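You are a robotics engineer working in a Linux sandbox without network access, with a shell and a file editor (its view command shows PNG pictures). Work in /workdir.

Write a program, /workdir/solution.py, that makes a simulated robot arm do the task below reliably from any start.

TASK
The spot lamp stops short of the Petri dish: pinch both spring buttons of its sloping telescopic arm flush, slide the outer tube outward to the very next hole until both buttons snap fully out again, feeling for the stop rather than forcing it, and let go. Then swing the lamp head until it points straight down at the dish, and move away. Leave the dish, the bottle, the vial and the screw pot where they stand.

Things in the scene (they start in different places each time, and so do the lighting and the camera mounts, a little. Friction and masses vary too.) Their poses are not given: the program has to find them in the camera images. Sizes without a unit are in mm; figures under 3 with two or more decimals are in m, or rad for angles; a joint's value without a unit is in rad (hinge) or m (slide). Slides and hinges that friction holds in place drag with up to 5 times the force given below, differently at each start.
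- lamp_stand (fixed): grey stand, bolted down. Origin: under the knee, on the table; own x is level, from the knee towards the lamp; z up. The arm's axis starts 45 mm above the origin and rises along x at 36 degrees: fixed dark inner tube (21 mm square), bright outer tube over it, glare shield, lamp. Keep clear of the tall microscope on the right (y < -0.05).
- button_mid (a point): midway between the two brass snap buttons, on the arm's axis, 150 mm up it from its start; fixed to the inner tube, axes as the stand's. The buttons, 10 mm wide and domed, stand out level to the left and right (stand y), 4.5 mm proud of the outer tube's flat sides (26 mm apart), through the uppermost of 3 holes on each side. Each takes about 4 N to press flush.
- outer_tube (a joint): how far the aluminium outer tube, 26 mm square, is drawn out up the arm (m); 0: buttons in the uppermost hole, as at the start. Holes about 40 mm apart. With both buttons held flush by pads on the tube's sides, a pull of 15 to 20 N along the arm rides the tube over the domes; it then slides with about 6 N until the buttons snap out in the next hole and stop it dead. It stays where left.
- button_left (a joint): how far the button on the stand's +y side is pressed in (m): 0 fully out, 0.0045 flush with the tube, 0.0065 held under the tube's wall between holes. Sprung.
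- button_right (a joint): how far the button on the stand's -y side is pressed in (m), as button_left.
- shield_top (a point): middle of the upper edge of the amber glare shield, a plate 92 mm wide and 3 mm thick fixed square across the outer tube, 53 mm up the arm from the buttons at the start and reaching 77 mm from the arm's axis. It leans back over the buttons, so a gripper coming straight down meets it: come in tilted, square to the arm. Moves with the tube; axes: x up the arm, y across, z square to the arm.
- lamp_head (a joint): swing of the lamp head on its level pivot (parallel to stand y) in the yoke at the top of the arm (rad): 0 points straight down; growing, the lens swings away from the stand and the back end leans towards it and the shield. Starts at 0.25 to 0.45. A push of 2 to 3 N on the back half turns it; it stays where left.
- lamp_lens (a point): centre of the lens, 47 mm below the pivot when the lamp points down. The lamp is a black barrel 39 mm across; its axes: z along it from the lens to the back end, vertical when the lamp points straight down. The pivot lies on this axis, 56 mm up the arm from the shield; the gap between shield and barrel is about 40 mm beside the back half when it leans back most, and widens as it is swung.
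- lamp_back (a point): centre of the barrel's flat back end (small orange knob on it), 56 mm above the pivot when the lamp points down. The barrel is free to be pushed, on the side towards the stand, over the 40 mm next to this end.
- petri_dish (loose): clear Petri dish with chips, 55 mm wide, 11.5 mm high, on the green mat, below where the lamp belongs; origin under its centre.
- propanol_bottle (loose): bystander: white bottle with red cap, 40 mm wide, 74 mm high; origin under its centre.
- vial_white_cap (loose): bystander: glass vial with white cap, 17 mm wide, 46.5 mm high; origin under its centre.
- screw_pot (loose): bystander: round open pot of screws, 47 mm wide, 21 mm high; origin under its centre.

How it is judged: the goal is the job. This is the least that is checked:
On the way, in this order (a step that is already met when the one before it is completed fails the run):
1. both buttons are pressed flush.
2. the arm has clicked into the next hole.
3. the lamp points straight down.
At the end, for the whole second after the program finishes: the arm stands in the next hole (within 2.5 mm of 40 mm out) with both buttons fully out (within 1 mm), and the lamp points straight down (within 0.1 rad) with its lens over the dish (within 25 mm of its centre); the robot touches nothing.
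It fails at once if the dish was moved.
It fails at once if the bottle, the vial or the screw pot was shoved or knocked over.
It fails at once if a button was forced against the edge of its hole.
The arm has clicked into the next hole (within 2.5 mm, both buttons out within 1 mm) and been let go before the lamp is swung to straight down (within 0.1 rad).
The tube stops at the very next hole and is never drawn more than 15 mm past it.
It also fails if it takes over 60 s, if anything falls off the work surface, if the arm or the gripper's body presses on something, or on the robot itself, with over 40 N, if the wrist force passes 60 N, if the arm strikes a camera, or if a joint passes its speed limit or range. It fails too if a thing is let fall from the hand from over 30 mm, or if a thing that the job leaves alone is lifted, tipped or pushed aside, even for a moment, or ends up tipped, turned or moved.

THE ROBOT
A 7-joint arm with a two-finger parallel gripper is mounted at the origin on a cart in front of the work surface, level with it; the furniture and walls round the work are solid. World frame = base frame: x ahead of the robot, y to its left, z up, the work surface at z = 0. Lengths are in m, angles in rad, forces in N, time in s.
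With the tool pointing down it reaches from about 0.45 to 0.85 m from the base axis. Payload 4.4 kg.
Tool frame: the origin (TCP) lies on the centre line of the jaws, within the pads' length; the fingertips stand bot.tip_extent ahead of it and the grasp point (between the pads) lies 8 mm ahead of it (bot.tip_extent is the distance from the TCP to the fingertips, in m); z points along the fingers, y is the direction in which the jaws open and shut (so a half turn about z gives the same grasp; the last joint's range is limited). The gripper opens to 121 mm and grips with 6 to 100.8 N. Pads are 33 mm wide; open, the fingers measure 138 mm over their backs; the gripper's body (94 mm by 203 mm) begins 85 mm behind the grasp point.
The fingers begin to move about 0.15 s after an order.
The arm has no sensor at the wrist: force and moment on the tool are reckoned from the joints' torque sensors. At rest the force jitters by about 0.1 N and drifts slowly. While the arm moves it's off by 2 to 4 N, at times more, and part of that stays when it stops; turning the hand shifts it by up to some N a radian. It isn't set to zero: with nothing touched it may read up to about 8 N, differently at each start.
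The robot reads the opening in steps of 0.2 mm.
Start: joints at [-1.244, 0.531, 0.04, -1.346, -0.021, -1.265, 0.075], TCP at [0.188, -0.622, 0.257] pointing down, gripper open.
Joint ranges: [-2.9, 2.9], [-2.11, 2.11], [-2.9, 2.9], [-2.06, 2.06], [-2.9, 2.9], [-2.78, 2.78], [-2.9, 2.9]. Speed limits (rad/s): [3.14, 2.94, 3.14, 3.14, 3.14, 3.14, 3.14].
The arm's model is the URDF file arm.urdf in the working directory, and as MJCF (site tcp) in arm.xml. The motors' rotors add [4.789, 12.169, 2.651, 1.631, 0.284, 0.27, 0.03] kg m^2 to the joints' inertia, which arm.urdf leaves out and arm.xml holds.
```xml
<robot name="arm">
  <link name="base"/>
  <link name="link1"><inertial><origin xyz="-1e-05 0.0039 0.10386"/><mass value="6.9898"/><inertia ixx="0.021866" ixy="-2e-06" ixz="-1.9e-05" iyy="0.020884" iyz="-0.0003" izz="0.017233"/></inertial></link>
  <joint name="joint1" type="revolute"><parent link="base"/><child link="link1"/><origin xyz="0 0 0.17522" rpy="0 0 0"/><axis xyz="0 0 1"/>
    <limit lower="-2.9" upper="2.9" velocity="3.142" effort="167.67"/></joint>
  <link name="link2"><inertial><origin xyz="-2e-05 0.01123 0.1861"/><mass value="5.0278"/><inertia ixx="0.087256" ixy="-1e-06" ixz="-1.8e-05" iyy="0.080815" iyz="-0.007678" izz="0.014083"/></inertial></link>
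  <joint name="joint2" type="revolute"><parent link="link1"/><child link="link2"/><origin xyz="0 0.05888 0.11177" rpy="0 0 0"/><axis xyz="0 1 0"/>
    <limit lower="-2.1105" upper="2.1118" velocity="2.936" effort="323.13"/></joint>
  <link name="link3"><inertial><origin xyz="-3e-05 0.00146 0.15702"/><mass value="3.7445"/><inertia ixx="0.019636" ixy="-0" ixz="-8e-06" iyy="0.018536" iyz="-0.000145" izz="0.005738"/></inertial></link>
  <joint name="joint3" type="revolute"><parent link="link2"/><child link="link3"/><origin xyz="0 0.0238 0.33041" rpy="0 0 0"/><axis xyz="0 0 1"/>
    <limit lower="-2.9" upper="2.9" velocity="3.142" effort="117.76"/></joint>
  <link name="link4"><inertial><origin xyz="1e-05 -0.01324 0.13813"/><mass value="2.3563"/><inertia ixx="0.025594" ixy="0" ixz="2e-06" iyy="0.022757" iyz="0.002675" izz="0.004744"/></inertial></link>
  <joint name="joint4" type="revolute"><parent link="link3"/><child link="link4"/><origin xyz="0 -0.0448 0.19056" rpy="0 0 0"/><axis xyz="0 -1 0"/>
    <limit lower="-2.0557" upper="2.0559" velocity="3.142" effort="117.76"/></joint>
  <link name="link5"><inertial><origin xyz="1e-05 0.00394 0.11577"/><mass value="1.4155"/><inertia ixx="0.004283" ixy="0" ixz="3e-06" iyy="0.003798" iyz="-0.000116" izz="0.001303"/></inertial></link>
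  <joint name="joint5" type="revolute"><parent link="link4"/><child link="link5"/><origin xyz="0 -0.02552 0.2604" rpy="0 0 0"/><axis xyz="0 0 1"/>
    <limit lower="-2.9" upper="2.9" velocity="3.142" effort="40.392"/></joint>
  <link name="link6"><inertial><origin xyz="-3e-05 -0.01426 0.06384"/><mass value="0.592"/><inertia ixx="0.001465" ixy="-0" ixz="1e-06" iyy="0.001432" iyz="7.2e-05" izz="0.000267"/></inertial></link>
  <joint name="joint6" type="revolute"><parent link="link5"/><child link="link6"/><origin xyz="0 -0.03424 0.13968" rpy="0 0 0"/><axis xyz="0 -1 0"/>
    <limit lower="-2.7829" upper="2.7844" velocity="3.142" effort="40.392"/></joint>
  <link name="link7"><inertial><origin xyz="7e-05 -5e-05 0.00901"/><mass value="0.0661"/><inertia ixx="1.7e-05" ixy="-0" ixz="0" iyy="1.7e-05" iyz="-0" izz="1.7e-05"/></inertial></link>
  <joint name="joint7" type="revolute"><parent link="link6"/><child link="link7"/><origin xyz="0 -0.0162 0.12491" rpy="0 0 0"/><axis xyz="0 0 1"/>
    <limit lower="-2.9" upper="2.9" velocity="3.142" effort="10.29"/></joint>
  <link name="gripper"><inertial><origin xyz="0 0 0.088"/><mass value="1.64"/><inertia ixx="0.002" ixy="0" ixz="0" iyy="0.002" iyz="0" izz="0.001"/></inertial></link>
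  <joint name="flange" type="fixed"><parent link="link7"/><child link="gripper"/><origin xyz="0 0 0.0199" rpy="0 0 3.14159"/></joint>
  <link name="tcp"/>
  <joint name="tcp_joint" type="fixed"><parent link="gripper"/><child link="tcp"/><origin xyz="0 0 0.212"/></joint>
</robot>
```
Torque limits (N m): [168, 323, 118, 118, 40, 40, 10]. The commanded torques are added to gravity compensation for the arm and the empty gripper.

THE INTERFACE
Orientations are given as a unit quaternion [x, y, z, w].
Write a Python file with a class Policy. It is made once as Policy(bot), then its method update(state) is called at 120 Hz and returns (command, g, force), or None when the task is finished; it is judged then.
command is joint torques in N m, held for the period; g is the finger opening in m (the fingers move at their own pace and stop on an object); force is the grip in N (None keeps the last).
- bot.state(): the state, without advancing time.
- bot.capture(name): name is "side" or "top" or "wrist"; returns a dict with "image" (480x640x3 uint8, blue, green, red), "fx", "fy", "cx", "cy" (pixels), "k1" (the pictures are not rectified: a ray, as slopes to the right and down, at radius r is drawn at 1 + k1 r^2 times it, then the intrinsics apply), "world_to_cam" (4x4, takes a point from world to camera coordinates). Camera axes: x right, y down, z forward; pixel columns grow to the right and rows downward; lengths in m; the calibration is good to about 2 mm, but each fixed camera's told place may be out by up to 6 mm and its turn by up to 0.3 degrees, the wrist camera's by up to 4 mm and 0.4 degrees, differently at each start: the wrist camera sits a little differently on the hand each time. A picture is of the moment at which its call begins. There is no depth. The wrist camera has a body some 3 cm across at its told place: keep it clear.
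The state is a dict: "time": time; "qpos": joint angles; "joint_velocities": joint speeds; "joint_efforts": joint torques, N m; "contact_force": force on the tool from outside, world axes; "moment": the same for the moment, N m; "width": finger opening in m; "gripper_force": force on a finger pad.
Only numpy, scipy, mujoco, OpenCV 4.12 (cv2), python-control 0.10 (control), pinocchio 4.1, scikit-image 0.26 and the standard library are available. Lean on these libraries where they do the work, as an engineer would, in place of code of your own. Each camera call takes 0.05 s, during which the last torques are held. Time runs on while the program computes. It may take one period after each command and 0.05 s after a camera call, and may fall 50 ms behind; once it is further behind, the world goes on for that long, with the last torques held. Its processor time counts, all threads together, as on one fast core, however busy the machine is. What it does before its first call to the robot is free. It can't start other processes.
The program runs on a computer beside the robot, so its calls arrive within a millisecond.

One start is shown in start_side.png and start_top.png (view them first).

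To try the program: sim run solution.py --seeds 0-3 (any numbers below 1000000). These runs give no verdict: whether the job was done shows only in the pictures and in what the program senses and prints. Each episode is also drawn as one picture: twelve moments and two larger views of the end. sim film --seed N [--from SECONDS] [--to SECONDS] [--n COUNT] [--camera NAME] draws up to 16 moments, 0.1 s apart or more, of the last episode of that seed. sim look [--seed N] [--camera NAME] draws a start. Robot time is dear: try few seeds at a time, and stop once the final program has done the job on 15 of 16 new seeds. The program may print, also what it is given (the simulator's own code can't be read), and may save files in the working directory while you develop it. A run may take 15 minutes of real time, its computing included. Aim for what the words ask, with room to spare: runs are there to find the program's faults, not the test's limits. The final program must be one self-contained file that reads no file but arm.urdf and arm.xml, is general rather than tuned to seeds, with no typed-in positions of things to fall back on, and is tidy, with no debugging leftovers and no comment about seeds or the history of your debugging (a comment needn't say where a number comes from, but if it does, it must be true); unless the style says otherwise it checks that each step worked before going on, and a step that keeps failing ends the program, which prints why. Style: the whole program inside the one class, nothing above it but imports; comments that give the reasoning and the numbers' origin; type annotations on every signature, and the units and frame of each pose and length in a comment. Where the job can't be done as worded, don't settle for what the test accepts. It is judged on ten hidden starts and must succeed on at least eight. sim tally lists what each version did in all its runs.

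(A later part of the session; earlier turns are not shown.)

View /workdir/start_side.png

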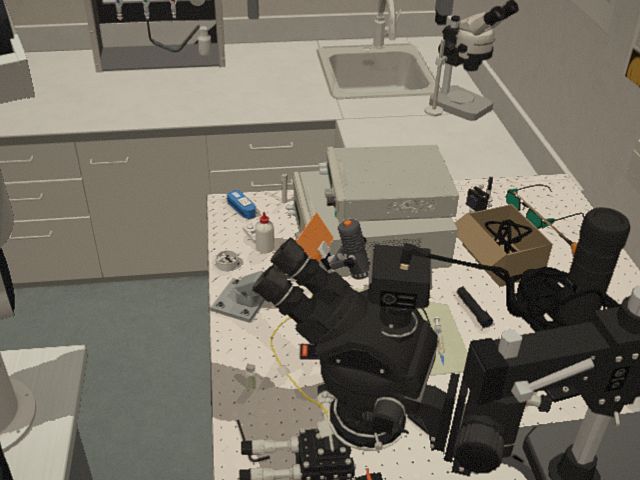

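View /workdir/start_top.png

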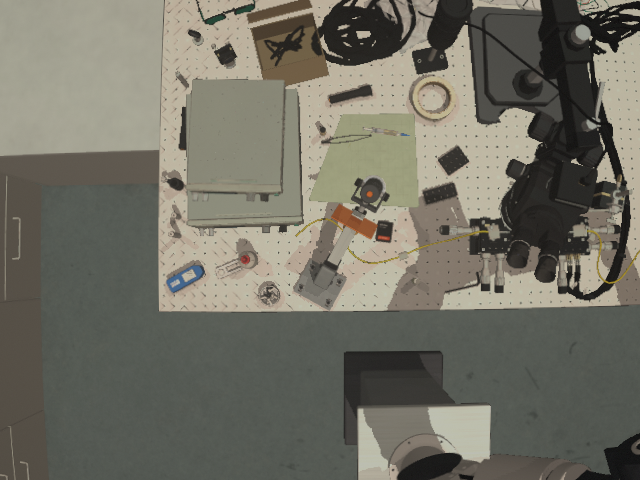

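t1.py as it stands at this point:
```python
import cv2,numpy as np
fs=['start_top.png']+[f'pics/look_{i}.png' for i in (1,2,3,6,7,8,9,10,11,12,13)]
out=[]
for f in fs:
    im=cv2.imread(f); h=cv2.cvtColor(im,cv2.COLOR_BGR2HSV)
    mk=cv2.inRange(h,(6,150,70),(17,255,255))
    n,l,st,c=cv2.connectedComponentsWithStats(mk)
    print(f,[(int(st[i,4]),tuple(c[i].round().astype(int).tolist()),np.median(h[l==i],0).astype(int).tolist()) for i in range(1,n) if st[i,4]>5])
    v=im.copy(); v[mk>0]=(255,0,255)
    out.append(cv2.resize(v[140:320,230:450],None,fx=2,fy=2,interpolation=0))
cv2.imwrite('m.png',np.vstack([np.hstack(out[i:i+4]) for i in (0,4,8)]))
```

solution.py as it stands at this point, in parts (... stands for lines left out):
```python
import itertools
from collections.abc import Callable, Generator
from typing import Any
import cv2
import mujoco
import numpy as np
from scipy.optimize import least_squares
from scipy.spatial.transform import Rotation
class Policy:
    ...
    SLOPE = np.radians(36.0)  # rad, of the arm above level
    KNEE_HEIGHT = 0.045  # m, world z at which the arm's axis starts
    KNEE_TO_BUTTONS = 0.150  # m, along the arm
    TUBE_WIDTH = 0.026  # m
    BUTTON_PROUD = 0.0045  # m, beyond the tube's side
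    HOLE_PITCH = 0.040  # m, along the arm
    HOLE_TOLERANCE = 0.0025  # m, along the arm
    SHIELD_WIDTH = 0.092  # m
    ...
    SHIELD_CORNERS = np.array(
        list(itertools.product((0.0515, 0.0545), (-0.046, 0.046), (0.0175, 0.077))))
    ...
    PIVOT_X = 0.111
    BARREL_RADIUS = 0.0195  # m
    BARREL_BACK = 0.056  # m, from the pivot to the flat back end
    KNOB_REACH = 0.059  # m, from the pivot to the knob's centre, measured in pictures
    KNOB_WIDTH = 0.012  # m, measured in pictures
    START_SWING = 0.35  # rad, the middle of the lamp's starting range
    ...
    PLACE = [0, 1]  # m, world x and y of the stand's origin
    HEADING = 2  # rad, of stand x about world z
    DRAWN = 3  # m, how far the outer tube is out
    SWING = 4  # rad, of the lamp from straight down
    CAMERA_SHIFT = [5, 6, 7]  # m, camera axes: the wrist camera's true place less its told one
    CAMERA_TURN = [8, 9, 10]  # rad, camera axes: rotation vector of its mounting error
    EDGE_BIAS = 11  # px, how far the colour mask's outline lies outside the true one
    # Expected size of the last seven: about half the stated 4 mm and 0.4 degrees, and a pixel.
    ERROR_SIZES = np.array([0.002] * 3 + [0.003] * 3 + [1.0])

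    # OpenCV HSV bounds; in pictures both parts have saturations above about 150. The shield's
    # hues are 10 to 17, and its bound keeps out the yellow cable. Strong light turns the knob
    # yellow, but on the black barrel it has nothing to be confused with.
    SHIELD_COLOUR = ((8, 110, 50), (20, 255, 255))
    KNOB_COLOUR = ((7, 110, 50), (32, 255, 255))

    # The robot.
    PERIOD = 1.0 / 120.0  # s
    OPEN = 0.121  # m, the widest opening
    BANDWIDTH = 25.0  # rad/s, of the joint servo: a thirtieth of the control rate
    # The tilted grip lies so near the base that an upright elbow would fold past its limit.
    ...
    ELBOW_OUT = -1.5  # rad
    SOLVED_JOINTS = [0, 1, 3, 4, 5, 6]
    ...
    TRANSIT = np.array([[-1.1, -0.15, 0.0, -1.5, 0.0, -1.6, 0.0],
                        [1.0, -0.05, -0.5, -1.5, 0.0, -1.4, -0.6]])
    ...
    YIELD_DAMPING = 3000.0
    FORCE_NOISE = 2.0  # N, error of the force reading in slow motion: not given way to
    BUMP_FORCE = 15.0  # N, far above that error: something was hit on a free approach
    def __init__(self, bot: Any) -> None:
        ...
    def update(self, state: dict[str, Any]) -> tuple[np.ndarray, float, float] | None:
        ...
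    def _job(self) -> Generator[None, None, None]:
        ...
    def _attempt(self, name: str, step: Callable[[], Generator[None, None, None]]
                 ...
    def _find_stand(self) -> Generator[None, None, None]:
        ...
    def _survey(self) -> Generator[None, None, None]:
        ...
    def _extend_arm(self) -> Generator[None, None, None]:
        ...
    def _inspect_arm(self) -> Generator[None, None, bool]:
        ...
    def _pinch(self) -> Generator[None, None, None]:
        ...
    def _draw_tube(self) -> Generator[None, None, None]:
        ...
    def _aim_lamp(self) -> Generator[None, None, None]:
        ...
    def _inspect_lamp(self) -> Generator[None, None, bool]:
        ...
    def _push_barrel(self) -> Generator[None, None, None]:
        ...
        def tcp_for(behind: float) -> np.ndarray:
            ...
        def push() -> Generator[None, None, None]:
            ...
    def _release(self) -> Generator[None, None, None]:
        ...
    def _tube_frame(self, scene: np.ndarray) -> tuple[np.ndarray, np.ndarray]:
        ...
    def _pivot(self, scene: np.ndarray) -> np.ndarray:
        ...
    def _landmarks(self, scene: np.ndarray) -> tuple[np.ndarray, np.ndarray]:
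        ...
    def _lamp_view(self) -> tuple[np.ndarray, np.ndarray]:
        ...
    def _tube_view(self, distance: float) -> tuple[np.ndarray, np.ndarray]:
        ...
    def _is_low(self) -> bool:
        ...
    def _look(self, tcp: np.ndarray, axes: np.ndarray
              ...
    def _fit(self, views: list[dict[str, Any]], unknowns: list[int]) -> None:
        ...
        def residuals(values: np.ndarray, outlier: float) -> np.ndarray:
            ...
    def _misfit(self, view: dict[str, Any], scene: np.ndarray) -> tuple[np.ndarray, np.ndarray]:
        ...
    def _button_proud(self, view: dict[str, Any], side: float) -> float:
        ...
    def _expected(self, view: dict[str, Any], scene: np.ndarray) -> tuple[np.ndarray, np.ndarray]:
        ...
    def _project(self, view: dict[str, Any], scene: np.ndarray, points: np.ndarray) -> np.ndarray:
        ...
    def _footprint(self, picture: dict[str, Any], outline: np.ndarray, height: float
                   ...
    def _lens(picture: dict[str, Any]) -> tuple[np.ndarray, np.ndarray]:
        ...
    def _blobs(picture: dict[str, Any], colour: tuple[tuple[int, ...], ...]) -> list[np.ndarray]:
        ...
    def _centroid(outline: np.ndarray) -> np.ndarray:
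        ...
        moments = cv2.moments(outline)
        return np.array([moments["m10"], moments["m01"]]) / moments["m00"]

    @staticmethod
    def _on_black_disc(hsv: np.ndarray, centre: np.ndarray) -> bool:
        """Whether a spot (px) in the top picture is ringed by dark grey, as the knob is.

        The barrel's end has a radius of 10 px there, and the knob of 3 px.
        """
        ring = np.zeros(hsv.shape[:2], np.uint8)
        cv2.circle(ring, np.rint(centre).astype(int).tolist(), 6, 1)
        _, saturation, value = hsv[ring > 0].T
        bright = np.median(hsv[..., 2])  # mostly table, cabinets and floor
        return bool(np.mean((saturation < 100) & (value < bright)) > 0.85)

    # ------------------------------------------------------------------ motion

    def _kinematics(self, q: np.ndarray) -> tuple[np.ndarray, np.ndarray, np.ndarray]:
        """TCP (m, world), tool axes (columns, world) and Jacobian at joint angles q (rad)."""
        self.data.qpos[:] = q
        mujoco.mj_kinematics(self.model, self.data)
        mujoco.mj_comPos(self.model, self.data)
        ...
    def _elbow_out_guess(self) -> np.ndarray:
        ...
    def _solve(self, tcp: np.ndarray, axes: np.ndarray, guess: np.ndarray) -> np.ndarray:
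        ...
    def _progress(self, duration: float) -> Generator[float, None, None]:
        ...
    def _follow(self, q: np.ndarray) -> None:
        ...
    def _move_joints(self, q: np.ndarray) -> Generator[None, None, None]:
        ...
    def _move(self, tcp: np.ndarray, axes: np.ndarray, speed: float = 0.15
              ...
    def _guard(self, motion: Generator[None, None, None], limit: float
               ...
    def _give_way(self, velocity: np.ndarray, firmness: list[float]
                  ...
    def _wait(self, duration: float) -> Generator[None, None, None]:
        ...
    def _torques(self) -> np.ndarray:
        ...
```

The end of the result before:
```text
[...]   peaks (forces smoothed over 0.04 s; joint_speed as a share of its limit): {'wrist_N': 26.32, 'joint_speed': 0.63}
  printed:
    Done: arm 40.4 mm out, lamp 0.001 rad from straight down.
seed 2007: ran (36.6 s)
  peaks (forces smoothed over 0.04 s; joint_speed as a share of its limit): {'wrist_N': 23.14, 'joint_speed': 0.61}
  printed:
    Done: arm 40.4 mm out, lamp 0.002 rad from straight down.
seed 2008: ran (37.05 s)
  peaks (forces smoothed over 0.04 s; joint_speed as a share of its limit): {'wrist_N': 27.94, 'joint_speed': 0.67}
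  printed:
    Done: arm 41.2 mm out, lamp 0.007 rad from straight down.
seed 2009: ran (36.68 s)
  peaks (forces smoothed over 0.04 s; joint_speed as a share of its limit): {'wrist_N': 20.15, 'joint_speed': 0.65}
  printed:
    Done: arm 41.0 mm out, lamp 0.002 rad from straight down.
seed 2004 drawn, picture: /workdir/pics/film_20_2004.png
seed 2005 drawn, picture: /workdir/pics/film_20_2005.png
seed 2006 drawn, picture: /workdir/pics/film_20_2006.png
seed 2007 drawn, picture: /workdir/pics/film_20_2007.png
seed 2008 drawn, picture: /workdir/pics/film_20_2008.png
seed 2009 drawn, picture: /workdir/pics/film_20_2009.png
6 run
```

```bash
cd /workdir; sim run solution.py --seeds 2010-2015 | grep -v drawn,; sim tally | tail -20; python - <<'E'
import cv2,glob,numpy as np
fs=sorted(glob.glob('pics/film_*_20[01]?.png'),key=lambda f:f[-8:]); t=[]
for f in fs:
    im=cv2.imread(f); t.append(im[735:985,130:560])
cv2.imwrite('m.png',np.vstack([np.hstack(t[i:i+4]) for i in range(0,16,4)]))
E
```

View /workdir/m.png

```text
seed 2010: ran (36.29 s)
  peaks (forces smoothed over 0.04 s; joint_speed as a share of its limit): {'wrist_N': 17.55, 'joint_speed': 0.67}
  printed:
    Done: arm 40.9 mm out, lamp 0.008 rad from straight down.
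seed 2011: ran (2.11 s)
  peaks (forces smoothed over 0.04 s; joint_speed as a share of its limit): {'wrist_N': 0.04, 'joint_speed': 0.0}
  printed:
    Trouble finding the stand: the top camera shows no shield with the lamp's knob beside it
    Trouble finding the stand: the top camera shows no shield with the lamp's knob beside it
    Trouble finding the stand: the top camera shows no shield with the lamp's knob beside it
    Giving up: finding the stand failed three times
seed 2012: ran (36.6 s)
  peaks (forces smoothed over 0.04 s; joint_speed as a share of its limit): {'wrist_N': 22.33, 'joint_speed': 0.66}
  printed:
    Done: arm 40.8 mm out, lamp 0.000 rad from straight down.
seed 2013: ran (36.35 s)
  peaks (forces smoothed over 0.04 s; joint_speed as a share of its limit): {'wrist_N': 23.39, 'joint_speed': 0.6}
  printed:
    Done: arm 40.6 mm out, lamp 0.004 rad from straight down.
seed 2014: ran (36.79 s)
  peaks (forces smoothed over 0.04 s; joint_speed as a share of its limit): {'wrist_N': 28.23, 'joint_speed': 0.62}
  printed:
    Done: arm 40.4 mm out, lamp 0.002 rad from straight down.
seed 2015: ran (36.73 s)
  peaks (forces smoothed over 0.04 s; joint_speed as a share of its limit): {'wrist_N': 26.7, 'joint_speed': 0.6}
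  printed:
    Done: arm 41.2 mm out, lamp 0.008 rad from straight down.
6 run
version 1, info.py: 2 runs, on seeds 0-1; peak wrist force 0 N, highest fall 0 mm, largest shift of a thing to be left alone 0 mm
version 2, ex1.py: 1 runs, on seeds 2; peak wrist force 2 N, highest fall 0 mm, largest shift of a thing to be left alone 0 mm
version 3, dev.py: 1 runs, on seeds 2; peak wrist force 19 N, highest fall 0 mm, largest shift of a thing to be left alone 0 mm
version 4, dev.py: 1 runs, on seeds 1; peak wrist force 25 N, highest fall 0 mm, largest shift of a thing to be left alone 0 mm
version 5, dev.py: 3 runs, on seeds 4-6; peak wrist force 24 N, highest fall 0 mm, largest shift of a thing to be left alone 0 mm
version 6, dev.py: 1 runs, on seeds 8; peak wrist force 26 N, highest fall 0 mm, largest shift of a thing to be left alone 0 mm
version 7, dev.py: 1 runs, on seeds 8; peak wrist force 24 N, highest fall 0 mm, largest shift of a thing to be left alone 0 mm
version 8, solution.py as it stands: 16 runs, on seeds 2000-2015; peak wrist force 30 N, highest fall 0 mm, largest shift of a thing to be left alone 0 mm
```

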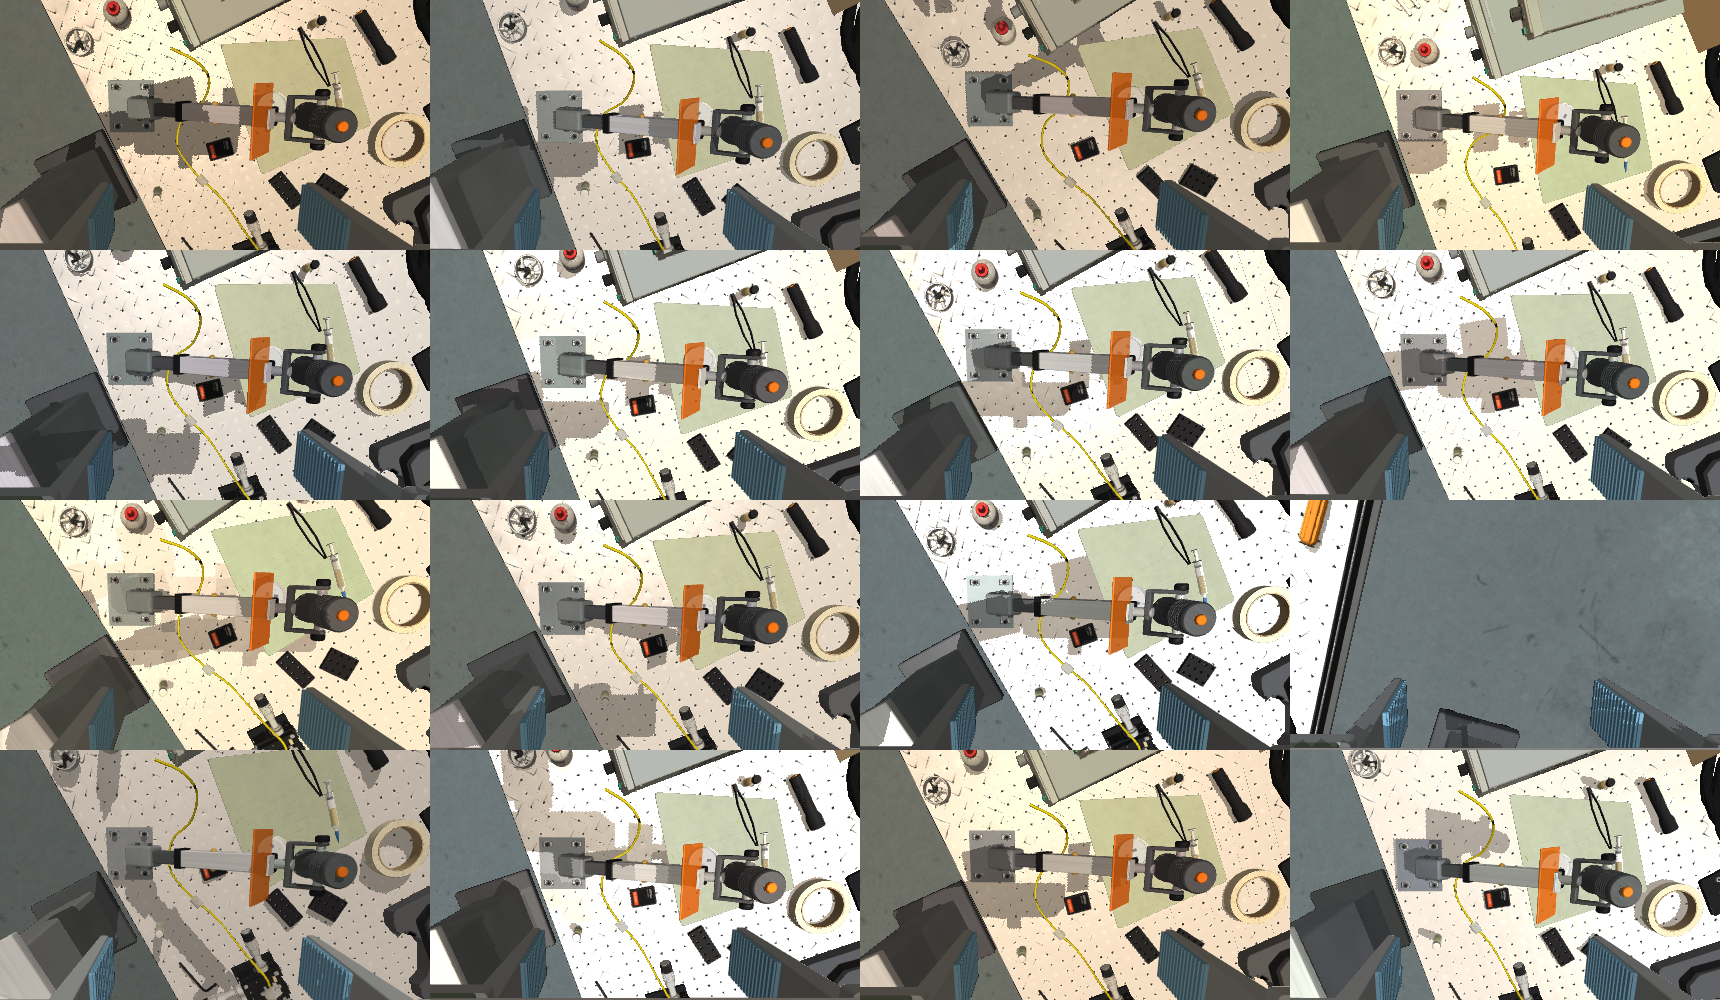

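```bash
cd /workdir; sim look --seed 2011 --camera top; cat > t10.py <<'E'
import pickle,glob,cv2,numpy as np,sys
from solution import Policy
st,c=pickle.load(open(sorted(glob.glob('d/info*'))[0],'rb'))
class B:
    tip_extent=.019
    def state(s): return st
p=Policy(B()); im=cv2.imread(sys.argv[1]); pic=dict(c['top'],image=im); hsv=cv2.cvtColor(im,cv2.COLOR_BGR2HSV)
print('median',np.median(hsv[...,2]))
for col,z in((p.SHIELD_COLOUR,.2),(p.KNOB_COLOUR,.25)):
    for b in p._blobs(pic,col):
        ce=p._centroid(b)
        if 300<ce[0]<400 and 160<ce[1]<260:
            ring=np.zeros((480,640),'u1'); cv2.circle(ring,np.rint(ce).astype(int).tolist(),6,1)
            print(z,ce,p._footprint(pic,b,z),p._on_black_disc(hsv,ce),np.percentile(hsv[ring>0],[10,50,90],axis=0).T[1:].ravel())
cv2.imwrite('m2.png',cv2.resize(im[150:300,290:440],None,fx=6,fy=6,interpolation=0))
E
python t10.py pics/look_44.png
```

View /workdir/m2.png

```text
picture: /workdir/pics/look_44.png
median 84.0
0.2 [370.48539007 214.4048227 ] (array([0.57475632, 0.13022509]), [0.03691069036722183, 0.0914766937494278]) False [ 37.3 178.  184.9 134.  138.  144.9]
0.2 [385.47368421 186.87719298] (array([0.62973774, 0.0987412 ]), [0.009960850700736046, 0.01006021723151207]) False [ 3.  6.  6. 84. 85. 86.]
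0.25 [374.42528736 257.57471264] (array([0.48805093, 0.12808642]), [0.010617890395224094, 0.07725418359041214]) False [  3.    4.   68.4 148.3 172.  172. ]
0.25 [379.88888889 234.55555556] (array([0.53214002, 0.11668232]), [0.003486588131636381, 0.017775265499949455]) False [  3.   16.  164.5  32.1  65.  172. ]
0.25 [338.10884354 228.72108844] (array([0.54492299, 0.1969548 ]), [0.014276111498475075, 0.07156170159578323]) False [ 18.   19.   83.9 139.4 144.  145. ]
0.25 [303.96296296 224.54074074] (array([0.55420559, 0.26243489]), [0.006147281266748905, 0.058153651654720306]) False [  3.    4.   11.  124.8 172.  172. ]
0.25 [370.48539007 214.4048227 ] (array([0.57134219, 0.13394018]), [0.035474974662065506, 0.0879184901714325]) False [ 37.3 178.  184.9 134.  138.  144.9]
0.25 [385.47368421 186.87719298] (array([0.62418499, 0.10368092]), [0.009573415853083134, 0.009668882936239243]) False [ 3.  6.  6. 84. 85. 86.]
```

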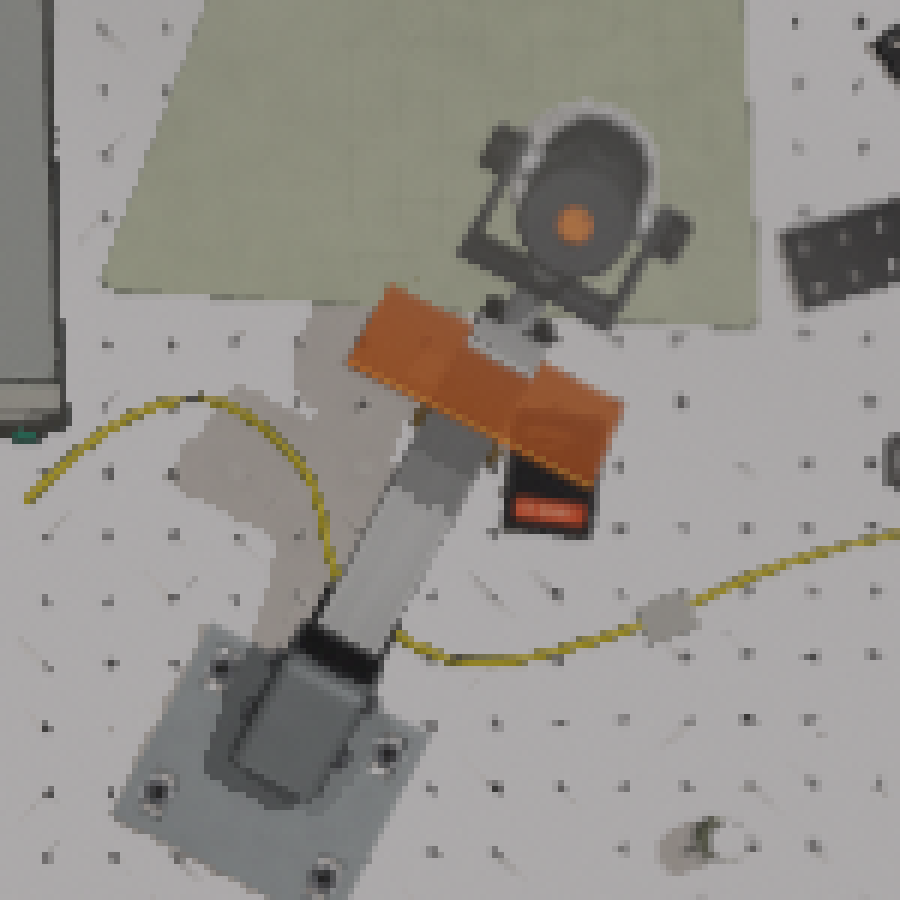

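```bash
cd /workdir; cp solution.py d/v8.py; python - <<'E'
s=open('solution.py').read()
a=s.index("        The barrel's end has a radius"); b=s.index("    # ------------------------------------------------------------------ motion")
s=s[:a]+'''        The barrel's end has a radius of 10 px there, and the knob of 3 px. Dark means darker
        than the spot itself, which gets the same light and glare as its ring.
        """
        column, row = np.rint(centre).astype(int).tolist()  # px
        ring = np.zeros(hsv.shape[:2], np.uint8)
        cv2.circle(ring, (column, row), 6, 1)
        _, saturation, value = hsv[ring > 0].T
        return bool(np.mean((saturation < 100) & (value < 0.85 * hsv[row, column, 2])) > 0.8)

'''+s[b:]
open('solution.py','w').write(s)
E
for s in $(seq 200 259); do sim look --seed $s --camera top; done >/dev/null
cat > t11.py <<'E'
import pickle,glob,cv2,numpy as np
from solution import Policy
st,c=pickle.load(open(sorted(glob.glob('d/info*'))[0],'rb'))
class B:
    tip_extent=.019
    def state(s): return st
    def capture(s,n): return dict(c[n],image=im) if n=='top' else c[n]
np.set_printoptions(precision=3,suppress=True,linewidth=200)
def haze(i,a,g,t): return np.clip((i*(1-a)+a*200)*g*np.array(t),0,255).astype('u1')
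mods=[(0,1,(1,1,1)),(.12,1,(1,1,1)),(0,.6,(1,1,1)),(0,1.4,(1,1,1)),(0,1,(.9,1,1.1)),(0,1,(1.1,1,.9))]
res={m:[] for m in mods}; N=0; ratio=[]
for i in range(1,105):
    if i in(4,5): continue
    raw=cv2.imread(f'pics/look_{i}.png'); N+=1
    for m in mods:
        im=haze(raw,*m); p=Policy(B())
        try: list(p._find_stand()); s=p.scene[:3]
        except RuntimeError: res[m].append(i); continue
        if m==mods[0]: s0=s; ratio.append(s)
        elif abs(s-s0)[:2].max()>.012 or abs(s-s0)[2]>.08: res[m].append((i,'off'))
print(N,res); print(np.min(ratio,0),np.max(ratio,0))
for f in sorted(glob.glob('d/ex_*'))[3:]:
    log,pics,fits=pickle.load(open(f,'rb'))
    for m in mods:
        p=Policy(B()); out=[]
        def look(v):
            class C:
                def capture(s,n): return dict(v,image=haze(v['image'],*m))
            p.bot=C(); p._move=lambda *a:iter(()); p._wait=lambda *a:iter(())
            g=p._look(None,None)
            try:
                while True: next(g)
            except StopIteration as e: return e.value
        try:
            p.scene=np.array(log[10][39:]); V=[look(q[2]) for q in pics[2:5]]; p._fit(V,[i for i in range(12) if i!=3]); d=p.scene-fits[1][1]
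            p.scene[3]=.041; n=[n for n,s in fits if s[3]>.039][0]; v=look(pics[n-1][2]); p._fit([v],[3,4])
            print(f[-8:],m,d[:2]*1e3,d[[2,4]],round(p.scene[3]*1e3,1),round(1e3*(p._button_proud(v,1)+p._button_proud(v,-1)),1))
        except RuntimeError as e: print(f[-8:],m,'FAIL',e)
E
python t11.py
```

```text
102 {(0, 1, (1, 1, 1)): [], (0.12, 1, (1, 1, 1)): [(36, 'off'), 64, (66, 'off'), (67, 'off'), (90, 'off'), 94], (0, 0.6, (1, 1, 1)): [], (0, 1.4, (1, 1, 1)): [], (0, 1, (0.9, 1, 1.1)): [], (0, 1, (1.1, 1, 0.9)): [36, 64, (66, 'off'), 67, (90, 'off'), 94]}
[ 0.408  0.16  -0.563] [ 0.463  0.274 -0.302]
1585.pkl (0, 1, (1, 1, 1)) [-0.  0.] [-0. -0.] 40.6 8.5
1585.pkl (0.12, 1, (1, 1, 1)) [-0.265  0.157] [ 0.001 -0.   ] 40.7 8.5
1585.pkl (0, 0.6, (1, 1, 1)) [-0.023  0.109] [-0.    -0.002] 40.6 8.5
1585.pkl (0, 1.4, (1, 1, 1)) [-0.023 -0.137] [ 0.001 -0.   ] 40.6 8.6
1585.pkl (0, 1, (0.9, 1, 1.1)) [-0.227  0.156] [ 0.001 -0.003] 40.6 9.5
1585.pkl (0, 1, (1.1, 1, 0.9)) [-0.274  0.198] [ 0.001 -0.   ] 40.7 7.6
1587.pkl (0, 1, (1, 1, 1)) [-0.    -0.004] [ 0. -0.] 40.6 8.6
1587.pkl (0.12, 1, (1, 1, 1)) [-0.113 -0.059] [ 0.001 -0.001] 40.7 8.6
1587.pkl (0, 0.6, (1, 1, 1)) [-0.043 -0.038] [ 0.    -0.003] 40.6 8.6
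1587.pkl (0, 1.4, (1, 1, 1)) [-0.021 -0.022] [ 0.    -0.001] 40.7 8.6
1587.pkl (0, 1, (0.9, 1, 1.1)) [-0.218 -0.168] [0.002 0.002] 40.6 9.5
1587.pkl (0, 1, (1.1, 1, 0.9)) [0.089 0.176] [-0.     0.002] 40.7 8.2
1588.pkl (0, 1, (1, 1, 1)) [-0. -0.] [ 0. -0.] 41.4 8.3
1588.pkl (0.12, 1, (1, 1, 1)) [-0.266 -0.324] [ 0.002 -0.002] 41.2 8.3
1588.pkl (0, 0.6, (1, 1, 1)) [-0.087 -0.05 ] [ 0.    -0.001] 41.4 8.2
1588.pkl (0, 1.4, (1, 1, 1)) [0.074 0.084] [-0.001 -0.   ] 41.4 8.3
1588.pkl (0, 1, (0.9, 1, 1.1)) [-0.105  0.092] [ 0.001 -0.   ] 41.2 9.0
1588.pkl (0, 1, (1.1, 1, 0.9)) [-0.17  -0.163] [ 0.001 -0.003] 41.2 7.9
1993.pkl (0, 1, (1, 1, 1)) [-0.  0.] [-0. -0.] 41.1 8.8
1993.pkl (0.12, 1, (1, 1, 1)) [-0.088  0.047] [ 0. -0.] 41.1 8.7
1993.pkl (0, 0.6, (1, 1, 1)) [-0.091 -0.077] [0.    0.001] 41.1 8.5
1993.pkl (0, 1.4, (1, 1, 1)) [0.086 0.164] [-0.001  0.002] 41.1 8.7
1993.pkl (0, 1, (0.9, 1, 1.1)) [-0.107  0.347] [-0.     0.002] 41.2 9.1
1993.pkl (0, 1, (1.1, 1, 0.9)) [-0.171  0.426] [-0.     0.003] 41.3 7.9
2155.pkl (0, 1, (1, 1, 1)) [0.003 0.006] [-0. -0.] 41.3 8.7
2155.pkl (0.12, 1, (1, 1, 1)) [-0.053  0.114] [-0.001 -0.004] 41.0 8.8
2155.pkl (0, 0.6, (1, 1, 1)) [-0.016  0.002] [-0.    -0.001] 41.3 8.6
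2155.pkl (0, 1.4, (1, 1, 1)) [0.041 0.042] [0.    0.002] 41.3 8.6
2155.pkl (0, 1, (0.9, 1, 1.1)) [-0.133  0.31 ] [-0. -0.] 41.1 9.1
2155.pkl (0, 1, (1.1, 1, 0.9)) [-0.07   0.423] [-0.     0.005] 41.2 7.8
```

```bash
cd /workdir; for S in 95 85; do sed "s/^from solution import Policy/from solution import Policy\nPolicy.SHIELD_COLOUR=((8,$S,50),(20,255,255)); Policy.KNOB_COLOUR=((7,$S,50),(32,255,255))/" t11.py > t12.py; echo $S; python t12.py > o.txt; head -2 o.txt; grep -c FAIL o.txt; grep -E "1585|2155" o.txt; done
```

```text
95
102 {(0, 1, (1, 1, 1)): [], (0.12, 1, (1, 1, 1)): [], (0, 0.6, (1, 1, 1)): [], (0, 1.4, (1, 1, 1)): [], (0, 1, (0.9, 1, 1.1)): [1, 25, 60, 69], (0, 1, (1.1, 1, 0.9)): [64]}
[ 0.409  0.158 -0.561] [ 0.463  0.274 -0.306]
0
1585.pkl (0, 1, (1, 1, 1)) [-0.237 -0.11 ] [ 0.001 -0.008] 40.6 8.7
1585.pkl (0.12, 1, (1, 1, 1)) [-0.038 -0.   ] [-0.    -0.003] 40.6 8.5
1585.pkl (0, 0.6, (1, 1, 1)) [-0.245 -0.077] [ 0.001 -0.008] 40.6 8.6
1585.pkl (0, 1.4, (1, 1, 1)) [-0.205 -0.101] [ 0.001 -0.007] 40.6 8.6
1585.pkl (0, 1, (0.9, 1, 1.1)) [-0.338  0.185] [ 0.001 -0.   ] 40.7 9.5
1585.pkl (0, 1, (1.1, 1, 0.9)) [-0.187  0.202] [ 0.001 -0.   ] 40.6 7.8
2155.pkl (0, 1, (1, 1, 1)) [0.023 0.015] [0.    0.003] 41.4 8.6
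2155.pkl (0.12, 1, (1, 1, 1)) [0.02 0.1 ] [-0.001  0.001] 41.4 8.6
2155.pkl (0, 0.6, (1, 1, 1)) [-0.022 -0.052] [0.    0.002] 41.4 8.4
2155.pkl (0, 1.4, (1, 1, 1)) [0.037 0.053] [-0.     0.002] 41.4 8.6
2155.pkl (0, 1, (0.9, 1, 1.1)) [-0.012  0.447] [-0.     0.006] 41.2 8.9
2155.pkl (0, 1, (1.1, 1, 0.9)) [-0.04   0.106] [-0.    -0.003] 41.0 8.3
85
102 {(0, 1, (1, 1, 1)): [], (0.12, 1, (1, 1, 1)): [], (0, 0.6, (1, 1, 1)): [], (0, 1.4, (1, 1, 1)): [], (0, 1, (0.9, 1, 1.1)): [1, 2, 10, 12, 25, (36, 'off'), 37, 38, 48, 50, 51, 57, 60, 62, 65, 69, 71, 72, 74, 86, 99, 101, 102, (104, 'off')], (0, 1, (1.1, 1, 0.9)): [(64, 'off')]}
[ 0.409  0.16  -0.557] [ 0.463  0.274 -0.303]
2
1585.pkl (0, 1, (1, 1, 1)) [-0.147  0.094] [ 0.001 -0.002] 40.7 8.5
1585.pkl (0.12, 1, (1, 1, 1)) [-0.253 -0.502] [ 0.003 -0.   ] 40.8 8.5
1585.pkl (0, 0.6, (1, 1, 1)) [-0.22   0.125] [ 0.001 -0.004] 40.7 8.5
1585.pkl (0, 1.4, (1, 1, 1)) [-0.243  0.006] [ 0.001 -0.007] 40.7 8.6
1585.pkl (0, 1, (0.9, 1, 1.1)) [-0.088 -0.221] [ 0.001 -0.   ] 40.6 9.4
1585.pkl (0, 1, (1.1, 1, 0.9)) [-0.095  0.177] [-0.    -0.004] 40.6 7.8
2155.pkl (0, 1, (1, 1, 1)) [-0.063  0.386] [-0.    -0.001] 41.2 8.5
2155.pkl (0.12, 1, (1, 1, 1)) [ 0.01  -0.007] [0.    0.003] 41.4 8.4
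2155.pkl (0, 0.6, (1, 1, 1)) [-0.154  0.317] [-0.    -0.003] 41.1 8.4
2155.pkl (0, 1.4, (1, 1, 1)) [-0.052  0.368] [-0.001 -0.004] 41.2 8.6
2155.pkl (0, 1, (0.9, 1, 1.1)) FAIL the wrist pictures do not match the lamp's shape
2155.pkl (0, 1, (1.1, 1, 0.9)) [-0.028  0.038] [-0.    -0.001] 41.1 8.3
```

```bash
cd /workdir; sed -i 's/((8, 110, 50)/((8, 100, 50)/; s/((7, 110, 50)/((7, 100, 50)/' solution.py; python - <<'E'
s=open('solution.py').read()
a=s.index("    # OpenCV HSV bounds"); b=s.index("    SHIELD_COLOUR =")
s=s[:a]+'''    # OpenCV HSV bounds. The saturation floor lies between the table in warm light and these
    # parts under glare. The shield's hues are 10 to 17, and its bound keeps out the yellow
    # cable. Strong light turns the knob yellow, but on the black barrel nothing resembles it.
'''+s[b:]
open('solution.py','w').write(s)
E
python t11.py > o.txt; head -2 o.txt; grep -c FAIL o.txt; awk 'length>100' solution.py; sim run solution.py --seeds 3000-3007 | grep -v "drawn,\|printed"
```

```text
102 {(0, 1, (1, 1, 1)): [], (0.12, 1, (1, 1, 1)): [(64, 'off')], (0, 0.6, (1, 1, 1)): [], (0, 1.4, (1, 1, 1)): [], (0, 1, (0.9, 1, 1.1)): [], (0, 1, (1.1, 1, 0.9)): [64]}
[ 0.408  0.159 -0.561] [ 0.463  0.274 -0.302]
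0
seed 3000: ran (36.88 s)
  peaks (forces smoothed over 0.04 s; joint_speed as a share of its limit): {'wrist_N': 28.93, 'joint_speed': 0.66}
    Done: arm 40.5 mm out, lamp -0.000 rad from straight down.
seed 3001: ran (36.18 s)
  peaks (forces smoothed over 0.04 s; joint_speed as a share of its limit): {'wrist_N': 20.24, 'joint_speed': 0.61}
    Done: arm 40.7 mm out, lamp -0.002 rad from straight down.
seed 3002: ran (36.55 s)
  peaks (forces smoothed over 0.04 s; joint_speed as a share of its limit): {'wrist_N': 28.5, 'joint_speed': 0.65}
    Done: arm 40.9 mm out, lamp -0.007 rad from straight down.
seed 3003: ran (36.6 s)
  peaks (forces smoothed over 0.04 s; joint_speed as a share of its limit): {'wrist_N': 23.39, 'joint_speed': 0.63}
    Done: arm 41.0 mm out, lamp 0.008 rad from straight down.
seed 3004: ran (36.88 s)
  peaks (forces smoothed over 0.04 s; joint_speed as a share of its limit): {'wrist_N': 28.81, 'joint_speed': 0.63}
    Done: arm 41.3 mm out, lamp 0.005 rad from straight down.
seed 3005: ran (37.23 s)
  peaks (forces smoothed over 0.04 s; joint_speed as a share of its limit): {'wrist_N': 27.91, 'joint_speed': 0.65}
    Done: arm 40.7 mm out, lamp 0.001 rad from straight down.
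seed 3006: ran (36.13 s)
  peaks (forces smoothed over 0.04 s; joint_speed as a share of its limit): {'wrist_N': 20.16, 'joint_speed': 0.66}
    Done: arm 41.2 mm out, lamp 0.010 rad from straight down.
seed 3007: ran (36.42 s)
  peaks (forces smoothed over 0.04 s; joint_speed as a share of its limit): {'wrist_N': 21.4, 'joint_speed': 0.63}
    Done: arm 40.4 mm out, lamp -0.011 rad from straight down.
8 run
```

```bash
cd /workdir; sim run solution.py --seeds 3008-3015 | grep -v "drawn,\|printed"; sim tally | tail -2; python - <<'E'
import cv2,glob,numpy as np
fs=sorted(glob.glob('pics/film_*_30[01]?.png'),key=lambda f:f[-8:]); t=[cv2.imread(f)[715:985,130:560] for f in fs]
cv2.imwrite('m.png',np.vstack([np.hstack(t[i:i+4]) for i in range(0,16,4)]))
E
```

View /workdir/m.png

```text
seed 3008: ran (36.98 s)
  peaks (forces smoothed over 0.04 s; joint_speed as a share of its limit): {'wrist_N': 26.06, 'joint_speed': 0.6}
    Done: arm 40.9 mm out, lamp 0.000 rad from straight down.
seed 3009: ran (36.45 s)
  peaks (forces smoothed over 0.04 s; joint_speed as a share of its limit): {'wrist_N': 21.33, 'joint_speed': 0.67}
    Done: arm 41.1 mm out, lamp -0.000 rad from straight down.
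seed 3010: ran (36.48 s)
  peaks (forces smoothed over 0.04 s; joint_speed as a share of its limit): {'wrist_N': 25.83, 'joint_speed': 0.68}
    Done: arm 40.7 mm out, lamp 0.001 rad from straight down.
seed 3011: ran (36.23 s)
  peaks (forces smoothed over 0.04 s; joint_speed as a share of its limit): {'wrist_N': 21.38, 'joint_speed': 0.63}
    Done: arm 40.1 mm out, lamp 0.007 rad from straight down.
seed 3012: ran (36.45 s)
  peaks (forces smoothed over 0.04 s; joint_speed as a share of its limit): {'wrist_N': 25.59, 'joint_speed': 0.65}
    Done: arm 40.7 mm out, lamp -0.003 rad from straight down.
seed 3013: ran (36.38 s)
  peaks (forces smoothed over 0.04 s; joint_speed as a share of its limit): {'wrist_N': 20.53, 'joint_speed': 0.67}
    Done: arm 41.1 mm out, lamp 0.010 rad from straight down.
seed 3014: ran (36.35 s)
  peaks (forces smoothed over 0.04 s; joint_speed as a share of its limit): {'wrist_N': 16.99, 'joint_speed': 0.6}
    Done: arm 40.3 mm out, lamp -0.006 rad from straight down.
seed 3015: ran (36.51 s)
  peaks (forces smoothed over 0.04 s; joint_speed as a share of its limit): {'wrist_N': 23.1, 'joint_speed': 0.67}
    Done: arm 41.2 mm out, lamp 0.000 rad from straight down.
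8 run
version 8, solution.py: 16 runs, on seeds 2000-2015; peak wrist force 30 N, highest fall 0 mm, largest shift of a thing to be left alone 0 mm
version 9, solution.py as it stands: 16 runs, on seeds 3000-3015; peak wrist force 29 N, highest fall 0 mm, largest shift of a thing to be left alone 0 mm
```

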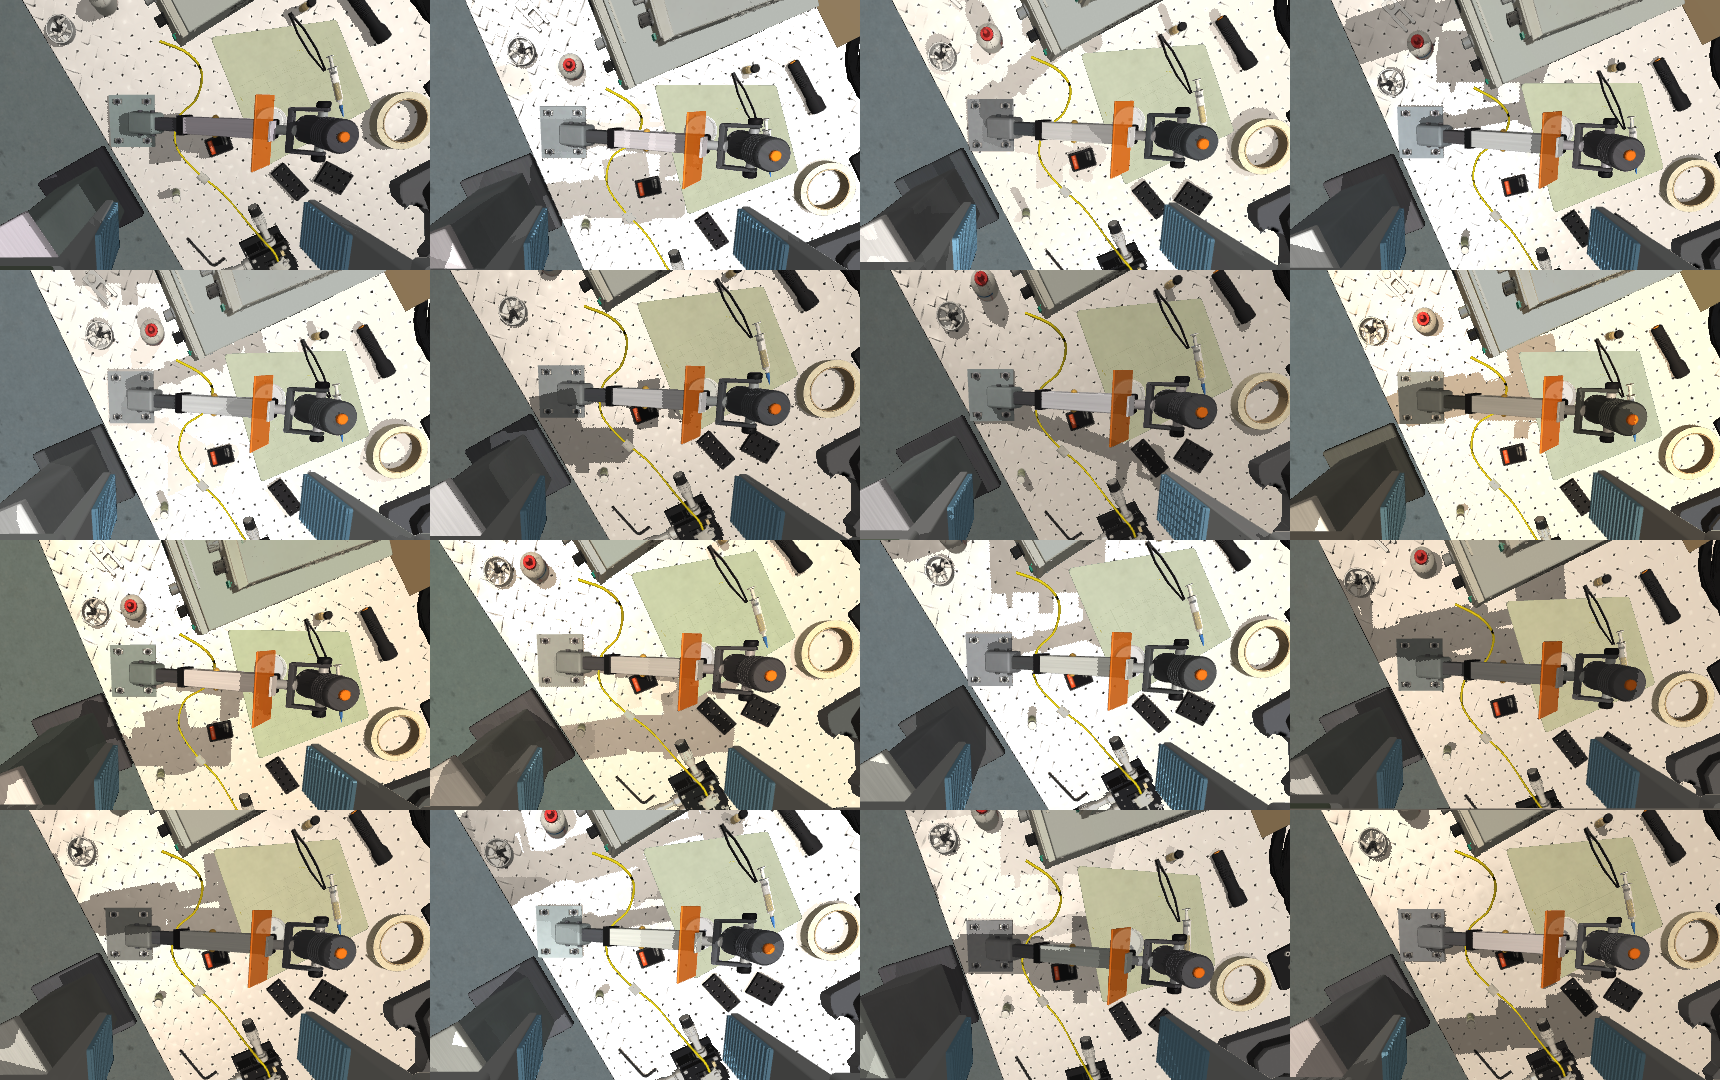

